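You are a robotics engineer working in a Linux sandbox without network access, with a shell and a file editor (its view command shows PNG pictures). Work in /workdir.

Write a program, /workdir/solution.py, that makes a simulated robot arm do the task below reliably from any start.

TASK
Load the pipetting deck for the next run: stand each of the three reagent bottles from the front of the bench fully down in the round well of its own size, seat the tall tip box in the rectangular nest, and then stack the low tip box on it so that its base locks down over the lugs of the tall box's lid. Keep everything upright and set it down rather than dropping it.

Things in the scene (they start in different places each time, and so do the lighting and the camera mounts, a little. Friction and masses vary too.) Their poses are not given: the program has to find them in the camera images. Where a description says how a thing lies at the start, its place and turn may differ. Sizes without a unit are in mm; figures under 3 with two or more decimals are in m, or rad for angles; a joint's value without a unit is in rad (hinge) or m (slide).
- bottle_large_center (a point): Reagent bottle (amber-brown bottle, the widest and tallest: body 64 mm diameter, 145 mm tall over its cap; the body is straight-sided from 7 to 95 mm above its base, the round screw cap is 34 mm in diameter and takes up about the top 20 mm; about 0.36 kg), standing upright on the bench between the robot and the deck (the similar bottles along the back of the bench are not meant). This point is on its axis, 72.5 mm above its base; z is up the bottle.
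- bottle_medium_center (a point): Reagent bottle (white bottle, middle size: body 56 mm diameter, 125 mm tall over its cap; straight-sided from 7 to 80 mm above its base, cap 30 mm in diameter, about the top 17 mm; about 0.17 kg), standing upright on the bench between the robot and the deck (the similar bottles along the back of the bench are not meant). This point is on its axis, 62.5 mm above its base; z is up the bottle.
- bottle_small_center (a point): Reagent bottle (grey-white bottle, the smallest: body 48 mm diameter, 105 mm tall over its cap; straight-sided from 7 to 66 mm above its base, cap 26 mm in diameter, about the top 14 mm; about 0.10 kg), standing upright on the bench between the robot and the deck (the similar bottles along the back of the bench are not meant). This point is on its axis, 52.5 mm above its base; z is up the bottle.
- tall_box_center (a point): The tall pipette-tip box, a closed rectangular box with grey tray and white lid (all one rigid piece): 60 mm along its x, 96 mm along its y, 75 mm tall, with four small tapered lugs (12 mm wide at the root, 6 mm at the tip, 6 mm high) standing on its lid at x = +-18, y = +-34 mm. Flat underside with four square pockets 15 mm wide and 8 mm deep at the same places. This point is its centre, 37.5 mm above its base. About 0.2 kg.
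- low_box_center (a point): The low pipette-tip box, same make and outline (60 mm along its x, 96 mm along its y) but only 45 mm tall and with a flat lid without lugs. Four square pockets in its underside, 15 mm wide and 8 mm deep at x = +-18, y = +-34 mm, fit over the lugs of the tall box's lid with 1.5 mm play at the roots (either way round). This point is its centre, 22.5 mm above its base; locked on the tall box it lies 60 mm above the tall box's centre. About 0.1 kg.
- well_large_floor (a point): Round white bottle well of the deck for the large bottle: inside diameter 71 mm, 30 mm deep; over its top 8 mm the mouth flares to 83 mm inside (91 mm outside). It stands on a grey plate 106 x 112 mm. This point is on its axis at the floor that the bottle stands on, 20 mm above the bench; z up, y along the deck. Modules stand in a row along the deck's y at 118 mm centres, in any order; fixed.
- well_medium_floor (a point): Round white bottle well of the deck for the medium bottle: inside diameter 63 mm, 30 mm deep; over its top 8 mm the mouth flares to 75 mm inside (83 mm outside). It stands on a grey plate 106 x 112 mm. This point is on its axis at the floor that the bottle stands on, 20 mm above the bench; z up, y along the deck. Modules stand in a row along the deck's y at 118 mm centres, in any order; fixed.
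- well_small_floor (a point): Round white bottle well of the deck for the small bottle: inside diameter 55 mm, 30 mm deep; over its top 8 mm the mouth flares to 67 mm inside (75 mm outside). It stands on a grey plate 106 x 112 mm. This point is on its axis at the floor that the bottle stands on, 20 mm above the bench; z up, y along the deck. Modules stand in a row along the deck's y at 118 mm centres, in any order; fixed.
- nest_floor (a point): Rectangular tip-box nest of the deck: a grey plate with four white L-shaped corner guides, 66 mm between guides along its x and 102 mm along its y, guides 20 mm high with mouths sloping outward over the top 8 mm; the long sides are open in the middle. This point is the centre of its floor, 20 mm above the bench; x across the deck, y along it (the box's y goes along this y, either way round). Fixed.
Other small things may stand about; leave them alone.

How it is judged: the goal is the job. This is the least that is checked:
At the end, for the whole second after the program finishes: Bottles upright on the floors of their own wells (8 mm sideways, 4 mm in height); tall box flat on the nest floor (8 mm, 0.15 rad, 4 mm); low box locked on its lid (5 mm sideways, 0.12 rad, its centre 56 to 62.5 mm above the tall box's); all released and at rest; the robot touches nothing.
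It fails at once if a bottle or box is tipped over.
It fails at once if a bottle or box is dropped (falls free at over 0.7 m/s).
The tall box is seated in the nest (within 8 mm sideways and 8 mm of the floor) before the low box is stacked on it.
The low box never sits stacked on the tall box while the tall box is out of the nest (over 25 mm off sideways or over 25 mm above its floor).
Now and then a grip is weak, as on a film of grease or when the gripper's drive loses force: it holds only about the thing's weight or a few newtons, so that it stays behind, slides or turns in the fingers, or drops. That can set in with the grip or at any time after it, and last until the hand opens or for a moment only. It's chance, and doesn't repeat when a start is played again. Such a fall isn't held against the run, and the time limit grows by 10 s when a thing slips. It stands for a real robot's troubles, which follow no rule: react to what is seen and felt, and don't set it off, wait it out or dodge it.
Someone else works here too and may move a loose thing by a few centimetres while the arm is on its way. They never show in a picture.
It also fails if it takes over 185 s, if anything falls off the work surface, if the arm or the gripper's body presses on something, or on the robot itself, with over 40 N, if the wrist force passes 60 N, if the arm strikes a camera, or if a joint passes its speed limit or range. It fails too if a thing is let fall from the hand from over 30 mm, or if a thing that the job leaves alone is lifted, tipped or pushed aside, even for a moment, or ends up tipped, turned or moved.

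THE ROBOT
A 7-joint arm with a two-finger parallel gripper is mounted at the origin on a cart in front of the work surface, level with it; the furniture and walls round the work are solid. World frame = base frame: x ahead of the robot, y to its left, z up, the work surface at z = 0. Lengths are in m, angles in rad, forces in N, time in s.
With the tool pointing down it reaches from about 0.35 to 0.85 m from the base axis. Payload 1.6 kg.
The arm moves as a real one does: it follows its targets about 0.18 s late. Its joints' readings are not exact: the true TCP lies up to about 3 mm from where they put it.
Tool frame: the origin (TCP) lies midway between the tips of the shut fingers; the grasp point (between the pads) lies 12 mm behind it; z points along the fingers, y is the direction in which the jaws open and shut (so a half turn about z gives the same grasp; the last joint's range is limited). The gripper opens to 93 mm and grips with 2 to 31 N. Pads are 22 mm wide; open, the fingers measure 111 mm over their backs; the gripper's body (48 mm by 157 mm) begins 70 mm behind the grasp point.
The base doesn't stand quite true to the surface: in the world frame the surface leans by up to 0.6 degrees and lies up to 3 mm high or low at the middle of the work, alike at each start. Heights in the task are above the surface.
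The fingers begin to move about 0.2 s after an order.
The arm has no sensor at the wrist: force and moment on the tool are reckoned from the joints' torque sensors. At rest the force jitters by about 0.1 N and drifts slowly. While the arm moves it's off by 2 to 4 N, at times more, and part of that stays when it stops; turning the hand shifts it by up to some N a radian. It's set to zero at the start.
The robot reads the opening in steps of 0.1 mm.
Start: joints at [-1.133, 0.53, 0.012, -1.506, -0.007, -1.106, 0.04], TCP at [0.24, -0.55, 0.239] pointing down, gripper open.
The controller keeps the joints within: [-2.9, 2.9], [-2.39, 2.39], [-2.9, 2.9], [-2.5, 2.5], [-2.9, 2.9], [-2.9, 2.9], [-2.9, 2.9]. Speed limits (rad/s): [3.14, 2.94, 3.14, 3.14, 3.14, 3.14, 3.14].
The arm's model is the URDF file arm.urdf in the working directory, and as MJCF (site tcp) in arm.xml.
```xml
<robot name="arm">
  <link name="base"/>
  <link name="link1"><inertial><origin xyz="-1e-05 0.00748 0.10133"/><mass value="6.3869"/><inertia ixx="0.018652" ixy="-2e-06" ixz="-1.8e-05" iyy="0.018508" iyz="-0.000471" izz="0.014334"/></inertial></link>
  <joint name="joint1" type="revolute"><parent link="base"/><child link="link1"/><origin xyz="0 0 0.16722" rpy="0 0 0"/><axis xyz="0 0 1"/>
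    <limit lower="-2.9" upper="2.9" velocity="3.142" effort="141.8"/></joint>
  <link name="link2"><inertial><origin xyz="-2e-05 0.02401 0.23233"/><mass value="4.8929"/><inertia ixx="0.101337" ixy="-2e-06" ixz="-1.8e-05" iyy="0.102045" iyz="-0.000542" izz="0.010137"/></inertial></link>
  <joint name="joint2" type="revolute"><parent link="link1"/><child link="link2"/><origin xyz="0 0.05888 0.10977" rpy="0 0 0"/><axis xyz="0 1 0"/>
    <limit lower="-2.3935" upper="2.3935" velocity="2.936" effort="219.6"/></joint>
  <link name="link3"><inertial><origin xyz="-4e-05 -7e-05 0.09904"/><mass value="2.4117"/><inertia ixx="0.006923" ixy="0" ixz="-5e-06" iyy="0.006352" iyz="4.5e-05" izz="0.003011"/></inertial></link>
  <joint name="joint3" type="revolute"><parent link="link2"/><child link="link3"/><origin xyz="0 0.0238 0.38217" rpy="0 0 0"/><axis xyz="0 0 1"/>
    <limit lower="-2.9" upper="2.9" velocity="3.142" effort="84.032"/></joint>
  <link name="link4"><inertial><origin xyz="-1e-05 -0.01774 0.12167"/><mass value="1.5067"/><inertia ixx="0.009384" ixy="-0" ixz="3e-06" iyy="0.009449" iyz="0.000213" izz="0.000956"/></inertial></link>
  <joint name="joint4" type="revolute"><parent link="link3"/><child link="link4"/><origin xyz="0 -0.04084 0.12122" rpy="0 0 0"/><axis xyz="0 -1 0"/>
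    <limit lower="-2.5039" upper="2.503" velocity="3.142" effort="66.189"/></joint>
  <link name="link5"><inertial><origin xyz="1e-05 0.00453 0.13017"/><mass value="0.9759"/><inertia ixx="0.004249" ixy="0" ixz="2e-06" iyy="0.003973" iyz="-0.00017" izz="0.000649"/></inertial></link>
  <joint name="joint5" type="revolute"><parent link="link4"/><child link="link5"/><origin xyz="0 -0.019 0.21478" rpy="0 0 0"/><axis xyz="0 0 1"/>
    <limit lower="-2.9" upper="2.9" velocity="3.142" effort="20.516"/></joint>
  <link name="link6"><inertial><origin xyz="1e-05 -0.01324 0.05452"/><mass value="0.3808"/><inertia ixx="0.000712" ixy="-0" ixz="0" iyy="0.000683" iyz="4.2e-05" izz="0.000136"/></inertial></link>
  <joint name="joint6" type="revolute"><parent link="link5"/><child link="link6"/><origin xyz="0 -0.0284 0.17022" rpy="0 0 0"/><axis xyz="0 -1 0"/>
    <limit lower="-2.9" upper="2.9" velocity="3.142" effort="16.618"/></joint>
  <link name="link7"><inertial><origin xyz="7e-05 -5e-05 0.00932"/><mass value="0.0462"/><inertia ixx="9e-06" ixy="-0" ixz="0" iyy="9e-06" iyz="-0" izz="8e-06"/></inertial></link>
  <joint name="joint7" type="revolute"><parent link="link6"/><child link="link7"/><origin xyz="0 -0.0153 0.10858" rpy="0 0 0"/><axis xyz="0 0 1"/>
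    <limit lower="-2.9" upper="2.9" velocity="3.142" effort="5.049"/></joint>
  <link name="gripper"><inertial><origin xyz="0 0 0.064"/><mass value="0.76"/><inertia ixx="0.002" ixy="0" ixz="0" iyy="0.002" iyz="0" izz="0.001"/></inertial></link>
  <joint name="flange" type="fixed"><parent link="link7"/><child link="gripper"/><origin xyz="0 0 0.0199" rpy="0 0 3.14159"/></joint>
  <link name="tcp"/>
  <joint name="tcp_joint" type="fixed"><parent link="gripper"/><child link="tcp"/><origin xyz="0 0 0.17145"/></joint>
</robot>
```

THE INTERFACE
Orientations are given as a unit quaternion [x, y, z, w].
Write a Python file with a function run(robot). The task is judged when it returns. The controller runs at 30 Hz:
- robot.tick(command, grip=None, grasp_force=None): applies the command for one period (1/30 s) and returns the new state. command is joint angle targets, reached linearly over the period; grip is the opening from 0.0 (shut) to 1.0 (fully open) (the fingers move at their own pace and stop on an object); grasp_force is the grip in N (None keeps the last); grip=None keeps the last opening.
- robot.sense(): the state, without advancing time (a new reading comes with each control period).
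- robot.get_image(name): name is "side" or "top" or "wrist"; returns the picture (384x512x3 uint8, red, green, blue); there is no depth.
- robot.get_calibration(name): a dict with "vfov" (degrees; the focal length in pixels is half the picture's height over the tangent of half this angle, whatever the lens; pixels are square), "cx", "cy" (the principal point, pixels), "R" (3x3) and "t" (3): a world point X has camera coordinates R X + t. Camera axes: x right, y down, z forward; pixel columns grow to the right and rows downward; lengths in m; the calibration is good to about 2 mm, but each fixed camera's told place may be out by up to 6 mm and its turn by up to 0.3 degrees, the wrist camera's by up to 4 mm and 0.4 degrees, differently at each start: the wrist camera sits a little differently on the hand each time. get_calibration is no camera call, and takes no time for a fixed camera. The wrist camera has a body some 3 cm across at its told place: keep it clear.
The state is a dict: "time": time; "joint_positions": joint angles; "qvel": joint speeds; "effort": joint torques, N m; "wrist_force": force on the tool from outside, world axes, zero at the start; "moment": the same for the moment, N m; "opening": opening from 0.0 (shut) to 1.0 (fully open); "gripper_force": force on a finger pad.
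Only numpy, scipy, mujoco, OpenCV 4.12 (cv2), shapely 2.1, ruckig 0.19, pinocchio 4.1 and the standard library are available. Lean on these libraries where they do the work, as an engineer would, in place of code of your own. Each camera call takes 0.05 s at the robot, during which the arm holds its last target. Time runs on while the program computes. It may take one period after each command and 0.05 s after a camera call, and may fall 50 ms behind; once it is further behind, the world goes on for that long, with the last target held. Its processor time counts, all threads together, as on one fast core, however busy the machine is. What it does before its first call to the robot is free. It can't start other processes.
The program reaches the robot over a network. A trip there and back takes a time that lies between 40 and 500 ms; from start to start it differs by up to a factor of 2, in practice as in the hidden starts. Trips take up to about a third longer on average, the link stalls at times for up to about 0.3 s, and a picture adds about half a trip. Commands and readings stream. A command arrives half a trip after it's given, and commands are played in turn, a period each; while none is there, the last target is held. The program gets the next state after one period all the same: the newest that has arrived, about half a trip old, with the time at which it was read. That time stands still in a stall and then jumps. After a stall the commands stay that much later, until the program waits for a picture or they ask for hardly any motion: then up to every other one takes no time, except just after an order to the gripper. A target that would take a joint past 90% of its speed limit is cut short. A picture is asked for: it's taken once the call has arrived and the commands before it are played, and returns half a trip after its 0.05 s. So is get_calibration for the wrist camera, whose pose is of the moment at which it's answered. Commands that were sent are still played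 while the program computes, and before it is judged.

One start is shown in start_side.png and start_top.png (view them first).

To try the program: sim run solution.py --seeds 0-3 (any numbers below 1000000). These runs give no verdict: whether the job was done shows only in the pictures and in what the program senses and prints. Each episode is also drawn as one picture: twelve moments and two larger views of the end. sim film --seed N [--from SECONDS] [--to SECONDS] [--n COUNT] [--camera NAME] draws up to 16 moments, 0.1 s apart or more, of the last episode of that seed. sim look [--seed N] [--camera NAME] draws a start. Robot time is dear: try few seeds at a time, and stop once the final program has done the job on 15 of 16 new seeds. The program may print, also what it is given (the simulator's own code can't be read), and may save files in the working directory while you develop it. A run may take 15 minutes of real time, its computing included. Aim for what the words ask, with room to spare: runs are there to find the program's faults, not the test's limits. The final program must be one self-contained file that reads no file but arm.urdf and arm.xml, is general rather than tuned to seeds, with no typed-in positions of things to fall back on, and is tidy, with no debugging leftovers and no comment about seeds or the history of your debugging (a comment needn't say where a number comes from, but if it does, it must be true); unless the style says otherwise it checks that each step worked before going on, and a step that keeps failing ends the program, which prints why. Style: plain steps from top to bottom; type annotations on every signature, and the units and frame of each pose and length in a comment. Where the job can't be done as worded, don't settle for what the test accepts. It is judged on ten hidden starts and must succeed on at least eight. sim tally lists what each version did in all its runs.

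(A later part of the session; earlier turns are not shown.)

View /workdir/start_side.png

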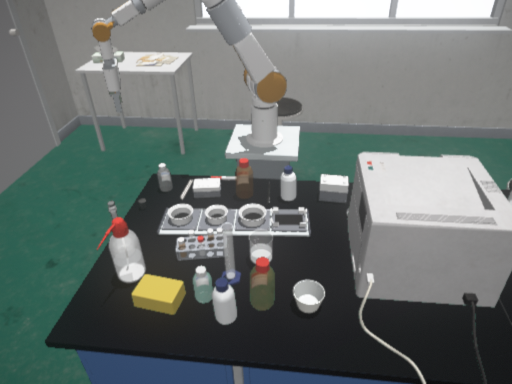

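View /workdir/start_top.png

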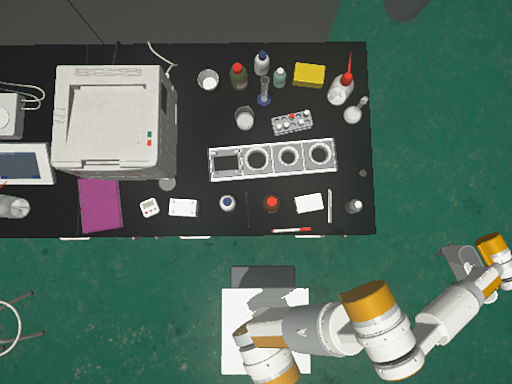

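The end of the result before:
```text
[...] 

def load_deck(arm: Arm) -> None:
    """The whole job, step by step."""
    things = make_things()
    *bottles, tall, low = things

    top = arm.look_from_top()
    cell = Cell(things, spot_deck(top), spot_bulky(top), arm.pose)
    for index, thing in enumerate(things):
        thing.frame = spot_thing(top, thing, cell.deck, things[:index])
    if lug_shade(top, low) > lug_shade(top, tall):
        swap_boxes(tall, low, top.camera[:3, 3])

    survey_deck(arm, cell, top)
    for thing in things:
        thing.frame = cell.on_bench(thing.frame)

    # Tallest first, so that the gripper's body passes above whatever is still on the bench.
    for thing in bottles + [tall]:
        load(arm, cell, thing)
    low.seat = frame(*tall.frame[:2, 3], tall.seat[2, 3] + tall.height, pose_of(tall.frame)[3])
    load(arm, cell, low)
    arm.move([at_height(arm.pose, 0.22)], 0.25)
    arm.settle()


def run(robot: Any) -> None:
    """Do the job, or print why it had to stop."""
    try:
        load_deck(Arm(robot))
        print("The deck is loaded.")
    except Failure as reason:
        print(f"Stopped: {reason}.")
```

View /workdir/e1.png

View /workdir/e2.png

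```bash
cd /workdir && sim film --seed 1005 --from 62 --to 100 --n 16 --camera wrist; sed -n 317,714p solution.py
```

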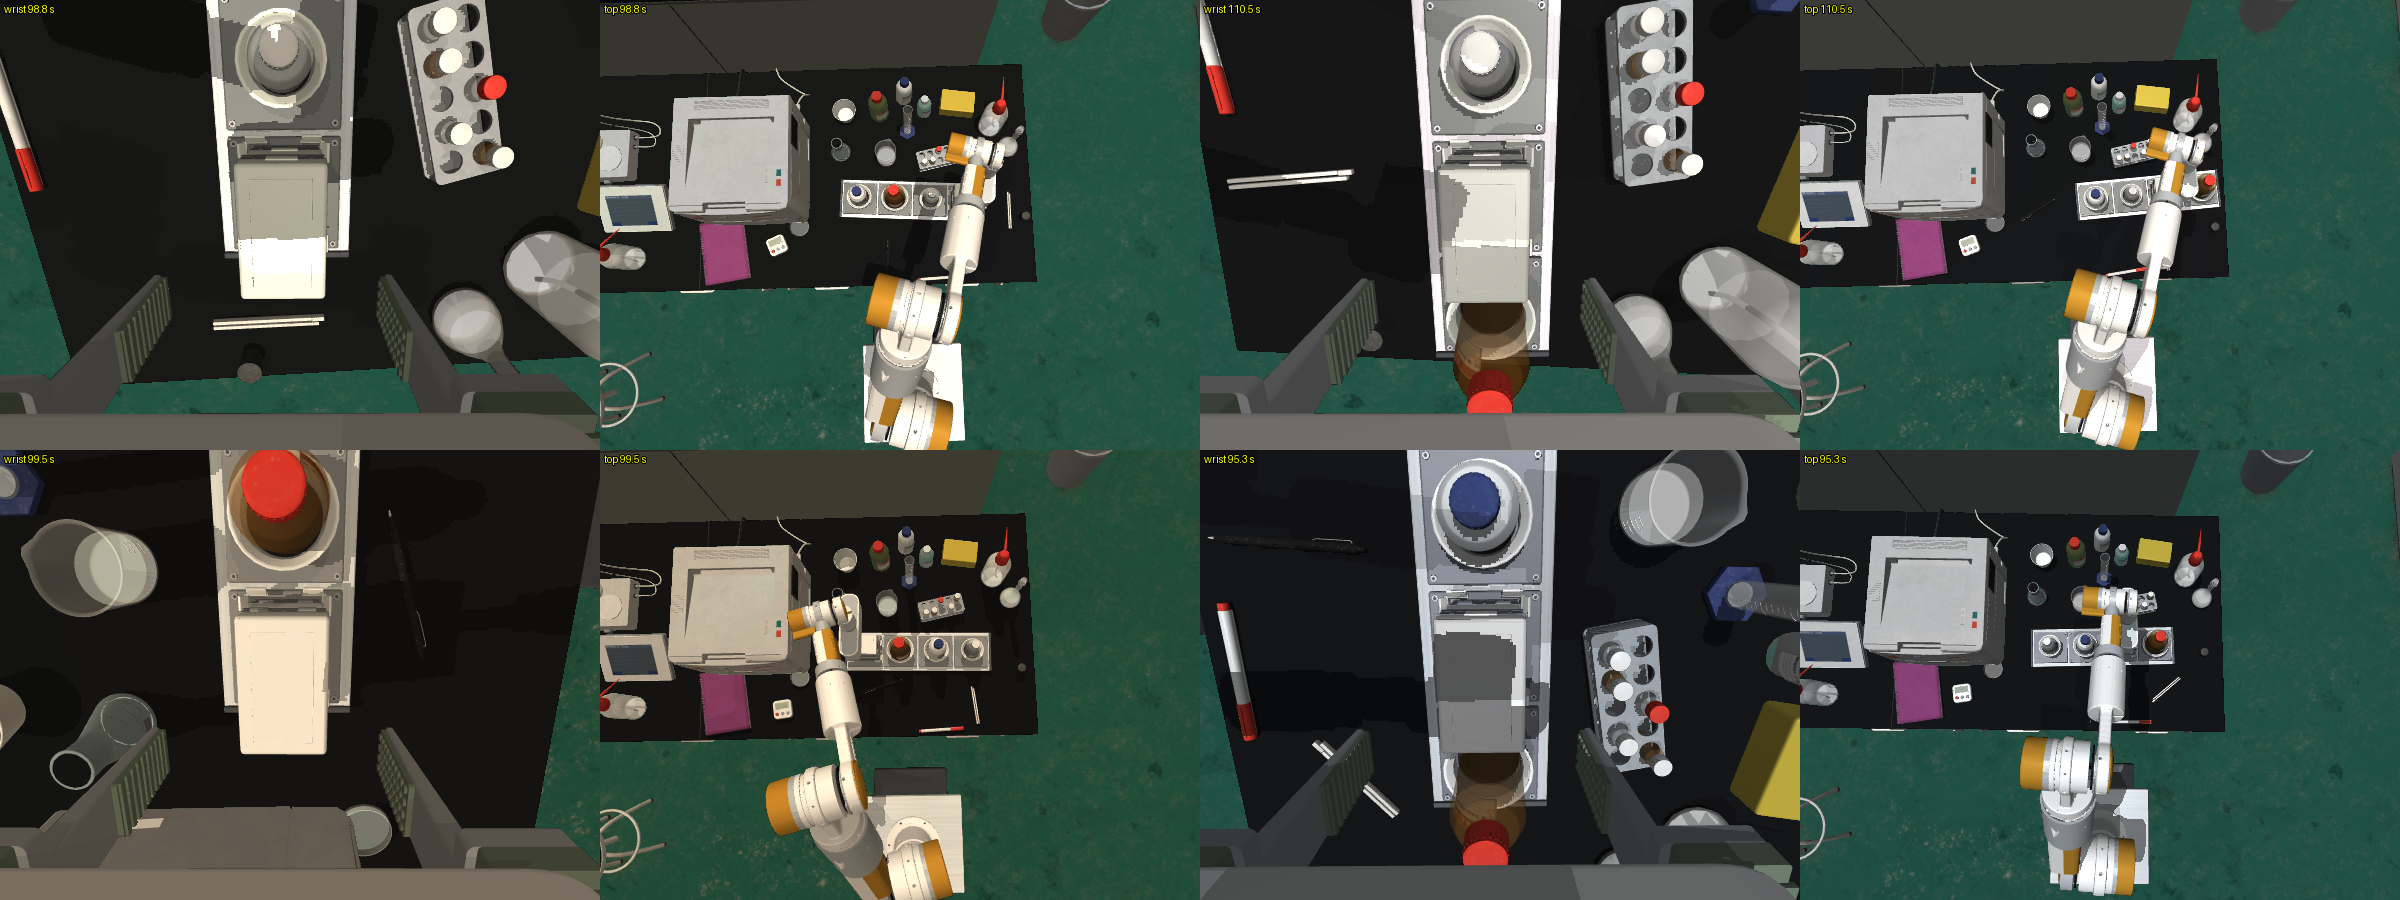

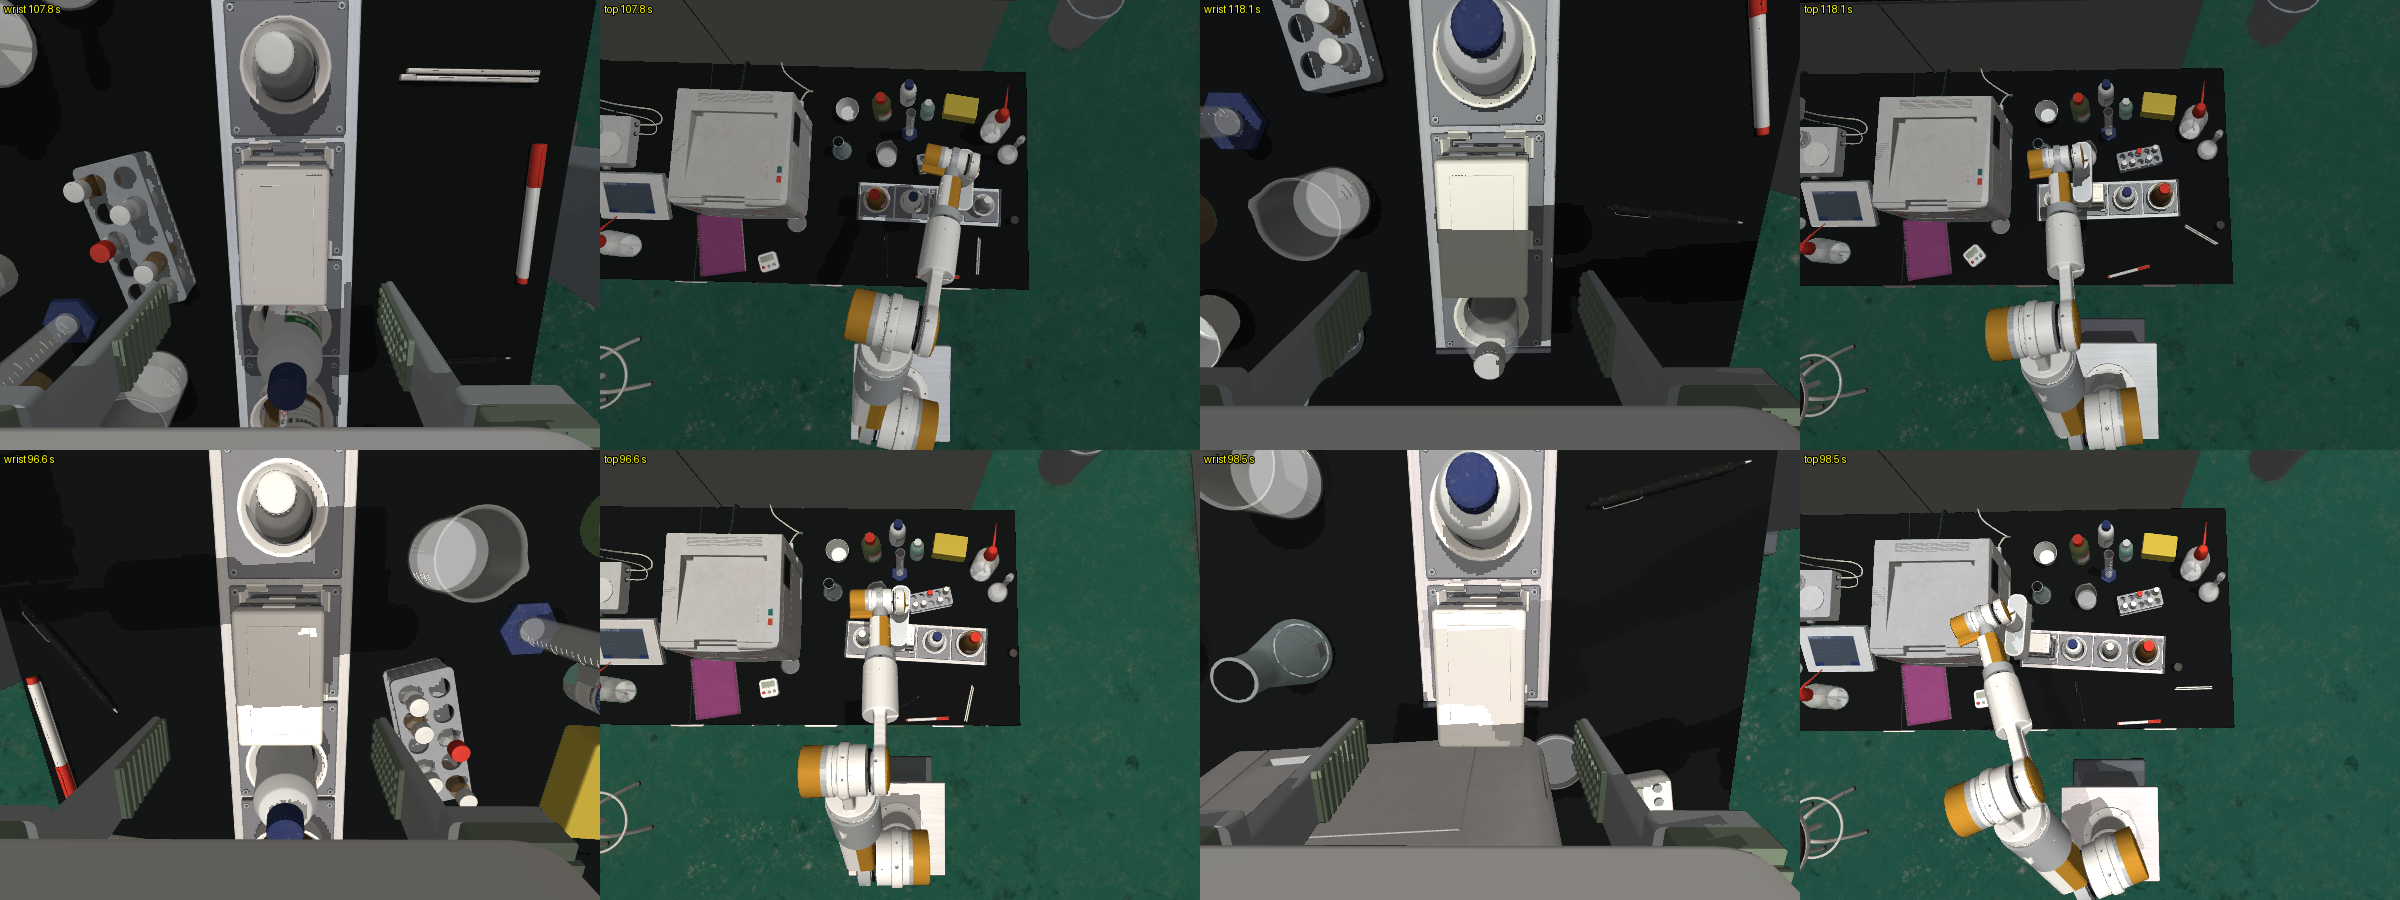

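```text
picture: /workdir/pics/part_1_1005.png
    between = 0.25 * (before - after)[best] / (before - 2 * here + after)[best]
    places = (pixels * normals).sum(1)[hit] + offsets[best[1]] + between
    return points[hit], normals[hit], places, len(points)


@dataclass
class Fit:
    frame: Array      # of the fitted shape
    remount: Array    # correction to the cameras' frames, in the camera frame
    support: float    # share of the outline that lies on an edge


def best_of(fits: list[Fit]) -> Fit:
    """The best supported fit; one with no support if there are none."""
    return max(fits, key=lambda result: result.support, default=Fit(np.eye(4), np.eye(4), 0.0))


def fit(views: list[View], start: Array, parts: list[Part], doubt: Sequence[float],
        reaches: Sequence[float], camera_doubt: Sequence[float] = (0,) * 6) -> Fit:
    """Fit an outline to the edges in the views by robust least squares. The doubts are how far
    each pose entry (m, rad) of the shape and of the camera may be out, in their own frames."""
    doubts = np.r_[doubt, camera_doubt]
    free = doubts > 0

    def frames(x: Array) -> tuple[Array, Array]:
        change = np.zeros(12)
        change[free] = x * doubts[free]
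        return start @ frame(*change[:6]), frame(*change[6:])

    def as_seen(x: Array) -> list[Array]:
        where, remount = frames(x)
        return [view.camera @ inverse(view.camera @ remount) @ where for view in views]

    def misses(x: Array) -> Array:
        return np.concatenate([(view.pixels(apply(where, points)) * normals).sum(1) - places
                               for view, where, (points, normals, places, _)
                               in zip(views, as_seen(x), matches)])

    x = np.zeros(free.sum())
    for reach in reaches:
        matches = [match_edges(view, where, parts, reach) for view, where in zip(views, as_seen(x))]
        if sum(len(match[0]) for match in matches) < 10:
            return Fit(start, np.eye(4), 0.0)
        slopes = approx_fprime(x, misses, 1e-4)
        base = misses(x) - slopes @ x
        for _ in range(6):
            weighted = slopes.T / (1 + ((base + slopes @ x) / (reach / 4)) ** 2)
            x = np.linalg.solve(weighted @ slopes + np.eye(len(x)), -weighted @ base)
    return Fit(*frames(x), float((np.abs(misses(x)) < 1).sum() / sum(match[3] for match in matches)))


def world_rectangles(view: View, mask: Array, z: float) -> list[Array]:
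    """Corners (world x, y in m) of the rectangle round each patch of a mask, at height z (m)."""
    contours = cv2.findContours(mask, cv2.RETR_EXTERNAL, cv2.CHAIN_APPROX_SIMPLE)[0]
    return [cv2.boxPoints(cv2.minAreaRect(view.ground(contour[:, 0], z).astype(np.float32)))
            for contour in contours]


def square(view: View, side: float) -> Array:
    """A square kernel that covers side (m) on the bench in the top view."""
    return np.ones((int(side * view.focal / view.camera[2, 3]) | 1,) * 2, np.uint8)


def spot_deck(top: View) -> Array:
    """The deck's frame, roughly: the light patch of its size within the arm's reach."""
    lighter = cv2.morphologyEx(top.picture.min(2), cv2.MORPH_TOPHAT, square(top, 0.18)) > 30
    mask = binary_fill_holes(lighter).astype(np.uint8)
    disc = cv2.getStructuringElement(cv2.MORPH_ELLIPSE, square(top, 0.10).shape)
    for corners in world_rectangles(top, cv2.morphologyEx(mask, cv2.MORPH_OPEN, disc), FLOOR_HEIGHT):
        short, long = sorted([corners[1] - corners[0], corners[2] - corners[1]], key=np.linalg.norm)
        size = np.linalg.norm([short, long], axis=1)
        centre = corners.mean(0)
        if np.allclose(size, DECK_SIZE, atol=0.04) and 0.35 < centre[0] < 0.85:
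            return frame(*centre, 0, wrap(np.arctan2(short[1], short[0]), np.pi))
    raise Failure("the deck does not show in the top view")


def spot_bulky(top: View) -> list[Array]:
    """Top outlines (m) of the big light-coloured equipment ahead of the robot's cart. It stands
    both within its whole silhouette, which glare may enlarge, and about under its bright top."""
    red, green, _ = np.moveaxis(top.picture, -1, 0)

    def patches(level: float, z: float) -> list[shapely.Polygon]:
        """Footprints of the big patches brighter than level, taken to lie at height z (m)."""
        mask = ((green > level) & (green < 1.25 * red)).astype(np.uint8)
        mask = cv2.morphologyEx(mask, cv2.MORPH_CLOSE, square(top, 0.032))
        mask = cv2.morphologyEx(mask, cv2.MORPH_OPEN, square(top, 0.26))
        return [shapely.Polygon(corners) for corners in world_rectangles(top, mask, z)]

    footprints = [whole.intersection(face.buffer(0.015, join_style="mitre"))
                  for whole in patches(70, 0) for face in patches(140, BULKY_HEIGHT)]
    return [np.insert(shapely.get_coordinates(footprint), 2, BULKY_HEIGHT, axis=1)
            for footprint in footprints if footprint.area > 0 and footprint.bounds[0] > 0.3]


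def spot_thing(top: View, thing: Thing, deck: Array, others: list[Thing]) -> Array:
    """A thing's frame, roughly, by its cap or lid in the top view: on the bench at the deck's
    near side, away from the other things."""
    places = grid(np.arange(-0.34, 0.06, 0.0036), span(0.50, 0.0036), [0])   # m, deck frame
    places = apply(deck, places[(np.abs(places[:, :2]) > np.array(DECK_SIZE) / 2 + 0.015).any(1)])
    for other in others:
        places = places[np.linalg.norm(places[:, :2] - other.frame[:2, 3], axis=1) > 0.045]
    middle = places.mean(0)
    yaws = np.arange(0, np.pi, 0.13) if thing.is_box else [0]
    points = thing.parts[0].points
    face = [Part(points[points[:, 2] > thing.height - 0.005], int(thing.colour == "white"))]
    # A white cap has many look-alikes, which only the bottle's body tells apart.
    count = 12 if thing.colour == "white" and not thing.is_box else 1
    guesses = search(top, thing, face, [frame(*middle, yaw) for yaw in yaws], places - middle, 1.2, count)
    fits = [fit([top], guess, face if thing.is_box else thing.parts,
                [0.004, 0.004, 0, 0.1 * thing.is_box, 0, 0], (2, 2)) for guess in guesses]
    if not fits:
        raise Failure(f"the {thing.name} does not show in the top view")
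    return best_of(fits).frame


def lug_shade(top: View, box: Thing) -> float:
    """How much darker a box's lid is in the top view where a tall box has its lugs."""
    spots = oblong(0.034, 0.018, box.height)[:, None] + ring(0.004, 0, 8)
    grey = top.colours(top.pixels(apply(box.frame, spots))).mean(2)
    lid = top.colours(top.pixels(apply(box.frame, ring(0.012, box.height)[None]))).mean(2)
    return float(np.median(1 - grey.min(1) / np.median(lid)))


def swap_boxes(tall: Thing, low: Thing, eye: Array) -> None:
    """Exchange the boxes' frames, keeping each lid on its line of sight from eye (m)."""
    moved = []
    for old, new in ((low, tall), (tall, low)):
        sight_line = old.frame[:3, 3] + [0, 0, old.height] - eye
        moved.append(frame(*sight_line[:2] * (new.height - old.height) / sight_line[2]) @ old.frame)
    tall.frame, low.frame = moved


# ---------------------------------------------------------------- the arm

class Arm:
    """Straight-line motion of the hand, the gripper, and the cameras."""
    FLIP = np.diag([1.0, -1.0, -1.0, 1.0])   # the hand frame in the tool frame
    JOINTS = [0, 1, 3, 4, 5, 6]              # the third joint stays as it starts

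    def __init__(self, robot: Any) -> None:
        self.model = mujoco.MjModel.from_xml_path("arm.xml")
        self.data = mujoco.MjData(self.model)
        self.robot = robot
        self.lens = robot.get_calibration("wrist")
        self.state = robot.sense()
        self.joints = np.array(self.state["joint_positions"])   # rad, as last commanded
        self.pose = pose_of(self.hand())                        # of the hand, as last commanded
        self.mount = inverse(self.hand()) @ camera_frame(self.lens)   # camera in the hand frame
        self.gap = FULL_OPENING                                 # m between the pads, as commanded

    def hand_at(self, joints: Array) -> Array:
        """The hand's frame for joint angles (rad)."""
        self.data.qpos[:] = joints
        mujoco.mj_kinematics(self.model, self.data)
        tool = np.eye(4)
        tool[:3, :3], tool[:3, 3] = self.data.site_xmat[0].reshape(3, 3), self.data.site_xpos[0]
        return tool @ self.FLIP

    def hand(self) -> Array:
        """The hand's frame by the joints' readings."""
        return self.hand_at(self.state["joint_positions"])

    def opening(self) -> float:
        """The measured distance (m) between the pads."""
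        return self.state["opening"] * FULL_OPENING

    def force(self) -> Array:
        """The force (N, world axes) on the hand, with a drifting offset."""
        return np.array(self.state["wrist_force"])

    def step(self, pose: Array) -> None:
        """Command a hand pose for one period."""
        goal, joints, jacobian = frame(*pose), self.joints.copy(), np.zeros((6, 7))
        for _ in range(10):
            now = self.hand_at(joints)
            error = np.r_[goal[:3, 3] - now[:3, 3],
                          Rotation.from_matrix(goal[:3, :3] @ now[:3, :3].T).as_rotvec()]
            if np.abs(error).max() < 1e-5:
                break
            mujoco.mj_comPos(self.model, self.data)
            mujoco.mj_jacSite(self.model, self.data, jacobian[:3], jacobian[3:], 0)
            joints[self.JOINTS] += np.linalg.solve(jacobian[:, self.JOINTS], error)
        if np.abs(error).max() > 1e-3 or (np.abs(joints) > self.model.jnt_range[:, 1] - 0.02).any():
            raise Failure(f"the hand cannot reach {np.round(pose, 3)}")
        self.pose, self.joints = pose, joints
        self.state = self.robot.tick(joints, grip=self.gap / FULL_OPENING, grasp_force=GRIP_FORCE)

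    def wait(self, done: Callable[[], bool], limit: float) -> bool:
        """Hold still until done, for at most limit (s)."""
        for _ in range(round(limit / PERIOD)):
            self.step(self.pose)
            if done():
                return True
        return False

    def settle(self) -> None:
        """Wait until the arm has caught up with its commands and stands still."""
        self.wait(lambda: np.abs(self.state["qvel"]).max() < 0.012
                  and np.abs(self.state["joint_positions"] - self.joints).max() < 0.004, 1.5)

    def move(self, waypoints: list[Array], speed: float = 0.45, push: float = 1.2,
             stop: Callable[[], bool] = lambda: False) -> bool:
        """Move through hand poses on straight lines with rounded corners, at speed (m/s) and
        acceleration push (m/s^2). Gives False if stop cut the move short."""
        legs, start, begins, end = [], self.pose, 0.0, 0.0
        for before, after in itertools.pairwise([start] + waypoints):
            if np.abs(after - before).max() < 1e-5:
                continue
            order, leg = ruckig.InputParameter(6), ruckig.Trajectory(6)
            order.target_position = list(after - before)
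            order.max_velocity = [speed] * 3 + [1.5, 0.6, 0.6]
            order.max_acceleration = [push] * 3 + [4.0, 2.0, 2.0]
            order.max_jerk = [6 * push] * 3 + [24.0, 12.0, 12.0]
            order.synchronization = ruckig.Synchronization.Phase
            ruckig.Ruckig(6).calculate(order, leg)
            legs.append((begins, leg))
            end = max(end, begins + leg.duration)
            begins = max(begins, end - 0.25)
        for time in np.arange(PERIOD, end + PERIOD, PERIOD):
            self.step(start + sum(np.array(leg.at_time(np.clip(time - began, 0, leg.duration))[0])
                                  for began, leg in legs))
            if stop():
                return False
        return True

    def feel_to(self, pose: Array, speed: float, limit: float) -> bool:
        """Go down to a hand pose at speed (m/s). If the hand is pushed up by more than limit (N)
        on the way, or shut fingers lose their hold, stay where that happened and give False."""
        self.settle()
        rest, width = self.force()[2], self.opening()

        def touched() -> bool:
            return self.force()[2] - rest > limit or (self.gap == 0 and width - self.opening() > 0.002)

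        if self.move([pose], speed, 0.6, touched) and not self.wait(touched, 0.45):
            return True
        self.move([np.r_[self.hand()[:3, 3] + [0, 0, 0.001], self.pose[3:]]], push=3.0)
        return False

    def open(self, gap: float) -> None:
        """Open the fingers to gap (m) and wait for them."""
        self.gap = gap
        if not self.wait(lambda: self.opening() > gap - 0.002, 3.0):
            raise Failure("the gripper does not open")

    def close(self) -> None:
        """Shut the fingers and wait until they have stopped."""
        self.gap, wide = 0.0, self.opening()
        self.wait(lambda: self.opening() < wide - 0.002, 1.5)
        for _ in range(12):
            before, since = self.opening(), self.state["time"]
            self.wait(lambda: self.state["time"] > since + 0.15, 1.0)
            if abs(self.opening() - before) < 0.0004:
                return

    def look(self) -> View:
        """A wrist picture taken at rest; the gripper's body fills its lowest rows."""
        self.settle()
        picture = self.robot.get_image("wrist")
        self.state = self.robot.sense()
        return View(picture, self.lens, self.hand() @ self.mount, 338)

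    def look_from_top(self) -> View:
        """A picture from the fixed top camera."""
        lens, picture = self.robot.get_calibration("top"), self.robot.get_image("top")
        return View(picture, lens, camera_frame(lens), len(picture))


# ---------------------------------------------------------------- keeping clear

@dataclass
class Cell:
    """What is known about the bench."""
    things: list[Thing]    # the three bottles, the tall box, the low box
    deck: Array            # frame
    bulky: list[Array]     # top outlines (m) of big equipment
    park: Array            # hand pose that leaves the top view free
    top_error: Array = field(default_factory=lambda: np.zeros(3))   # m, wrist minus top view

    def bench_height(self, place: Array) -> float:
        """The bench's height (m) at a world x, y (m), from the plane that the deck lies in."""
        normal, origin = self.deck[:3, 2], self.deck[:3, 3]
        return float(origin[2] - normal[:2] @ (place[:2] - origin[:2]) / normal[2])

    def on_bench(self, spotted: Array) -> Array:
        """A frame spotted in the top view, corrected for that camera's error and set on the bench."""
        pose = pose_of(frame(*self.top_error) @ spotted)
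        return frame(*pose[:2], self.bench_height(pose), pose[3])

    def deck_solid(self) -> Array:
        """The top outline (m) of the prism that encloses the deck."""
        return apply(self.deck, oblong(DECK_SIZE[0] / 2, DECK_SIZE[1] / 2, RIM_HEIGHT))

    def obstacles(self, but: Thing | None) -> list[Array]:
        """Top outlines (m) of everything tall, but for one thing."""
        return self.bulky + [self.deck_solid()] + [
            apply(thing.frame, solid) for thing in self.things if thing is not but for solid in thing.solids]


def hand_solids(gap: float) -> list[Array]:
    """Undersides (m, hand frame) of the fingers opened to gap (m), the body and the camera."""
    return [oblong(0.013, gap / 2 + 0.010, 0), oblong(0.026, 0.080, 0.075),
            oblong(0.040, 0.025, 0.132) + [0.062, 0.010, 0]]


def clearance(poses: Array, solids: list[Array], obstacles: list[Array]) -> float:
    """The least room (m) between undersides carried through hand poses and obstacles.
    Room to the side counts for less than room above, as places are less sure than heights."""
    footprints = np.array([shapely.Polygon(obstacle[:, :2]) for obstacle in obstacles])
    tops = np.array([obstacle[:, 2].max() for obstacle in obstacles])
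    turns = Rotation.from_euler("ZYX", poses[:, 3:]).as_matrix()
    room = np.inf
    for solid in solids:
        corners = solid @ turns.transpose(0, 2, 1) + poses[:, None, :3]
        beside = shapely.distance(shapely.polygons(corners[..., :2])[:, None], footprints)
        above = corners[..., 2].min(1)[:, None] - tops
        room = min(room, np.maximum(0.3 * beside, above).min())
    return float(room)


def best_hand_pose(arm: Arm, cell: Cell, thing: Thing, where: Array, held: Array) -> Array:
    """The hand pose that has a thing at the frame where, given its frame held in the hand. Of the
    turns that the thing's symmetry allows, take one with room that is near the present one."""
    obstacles, solids = cell.obstacles(thing), hand_solids(thing.width + 2 * JAW_PLAY)
    if np.linalg.norm(where[:2, 3] - thing.seat[:2, 3]) < 0.02:
        solids = solids[1:]   # at a seat the fingers always have room
    bearing = np.arctan2(where[1, 3], where[0, 3])
    if thing.is_box:
        turns = np.array([0, np.pi])
    else:
        turns = arm.pose[3] - pose_of(where @ inverse(held))[3] + np.arange(0, 2 * np.pi, np.pi / 12)
    poses = [pose_of(where @ frame(yaw=turn) @ inverse(held), bearing) for turn in turns]
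    return max((pose for pose in poses if abs(pose[3] - bearing) < YAW_RANGE),
               key=lambda pose: min(clearance(pose[None], solids, obstacles), MARGIN)
               - 0.0005 * abs(pose[3] - arm.pose[3]))


def route(arm: Arm, cell: Cell, goal: Array, thing: Thing | None = None,
          held: Array | None = None) -> list[Array]:
    """Hand poses that lead to a goal pose: up, across by way of one point, and down. A thing in
    the hand (at the frame held) is carried low, and over the deck as little as may be."""
    start, obstacles = arm.pose, cell.obstacles(thing)
    solids = hand_solids(FULL_OPENING if thing is None else thing.width)
    vias = [(start[:2] + goal[:2]) / 2]
    if thing is not None:
        solids.append(apply(held, thing.solids[0] * [1, 1, 0]))
        ends = apply(inverse(cell.deck), np.array([start[:3], goal[:3]]))
        front = min(ends[0, 0], -0.20)
        vias += list(apply(cell.deck, grid(np.linspace(front, -0.09, 5),
                                           np.linspace(*ends[:, 1], 5), [0]))[:, :2])
    deck = shapely.Polygon(cell.deck_solid()[:, :2]).buffer(0.03)
    options = []
    for via, rise in itertools.product(vias, (0, 0.02, 0.04, 0.06, 0.09, 0.12, 0.17, 0.23)):
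        line = shapely.LineString([start[:2], via, goal[:2]])
        share = np.linalg.norm(via - start[:2]) / max(line.length, 1e-6)
        middle = np.r_[via, (start + share * (goal - start))[2:]]
        path = [at_height(pose, max(start[2], goal[2]) + rise) for pose in (start, middle, goal)]
        options.append((line.length + 2 * line.intersection(deck).length + 5 * rise, path))
    for _, path in sorted(options, key=lambda option: option[0]):
        wanted = min(MARGIN, 0.9 * clearance(np.array([path[0], path[2]]), solids, obstacles))
        poses = np.r_[np.linspace(path[0], path[1], 12), np.linspace(path[1], path[2], 12)]
        if clearance(poses, solids, obstacles) >= wanted > 0:
            straight = np.allclose(path[1][:2], vias[0])
            return (path[::2] if straight else path) + [goal]
    raise Failure("there is no free way for the hand")


def travel(arm: Arm, cell: Cell, goal: Array) -> None:
    """Take the empty hand to a pose."""
    rest = arm.force()
    if not arm.move(route(arm, cell, goal), stop=lambda: np.linalg.norm(arm.force() - rest) > 28):
        raise Failure("the hand ran into something")


# ---------------------------------------------------------------- looking

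def survey_deck(arm: Arm, cell: Cell, top: View) -> None:
    """Measure the deck, the order of its modules and the wrist camera's true mount, from one
    high view and two low ones half a turn apart. Sets the seats of the bottles and the tall box."""
    rough, owners, views = cell.deck, cell.things[:4], []
    # Hand frames, given in the deck frame.
    for viewpoint in (frame(-0.03, 0.01, 0.25), frame(z=0.125, yaw=-1.57), frame(z=0.125, yaw=1.57)):
        travel(arm, cell, pose_of(rough @ viewpoint))
        views.append(arm.look())

    slots = [frame(y=MODULE_PITCH * (slot - 1.5)) for slot in range(4)]
    shifts = grid(span(0.026, 0.002), span(0.026, 0.002), [0])
    scores = np.array([[score_shifts(views[0], rough @ slot, thing.module, shifts, 1.5)
                        for slot in slots] for thing in owners])
    order = linear_sum_assignment(scores.max(2), maximize=True)[1]
    moves = np.array([shifts[scores[owner, slot].argmax()] for owner, slot in enumerate(order)])
    turn = -np.polyfit([slots[slot][1, 3] for slot in order], moves @ rough[:3, 0], 1)[0]
    parts = [Part(apply(slots[slot], part.points), part.contrast)
             for thing, slot in zip(owners, order) for part in thing.module]
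    first = fit(views[:1], frame(*moves.mean(0)) @ rough @ frame(yaw=turn), parts,
                [0.005, 0.005, 0.003, 0.02, 0, 0], (4, 3, 2))
    result = fit(views, first.frame, parts, [0.01, 0.01, 0.004, 0.03, 0.004, 0.006],
```

View /workdir/pics/part_1_1005.png

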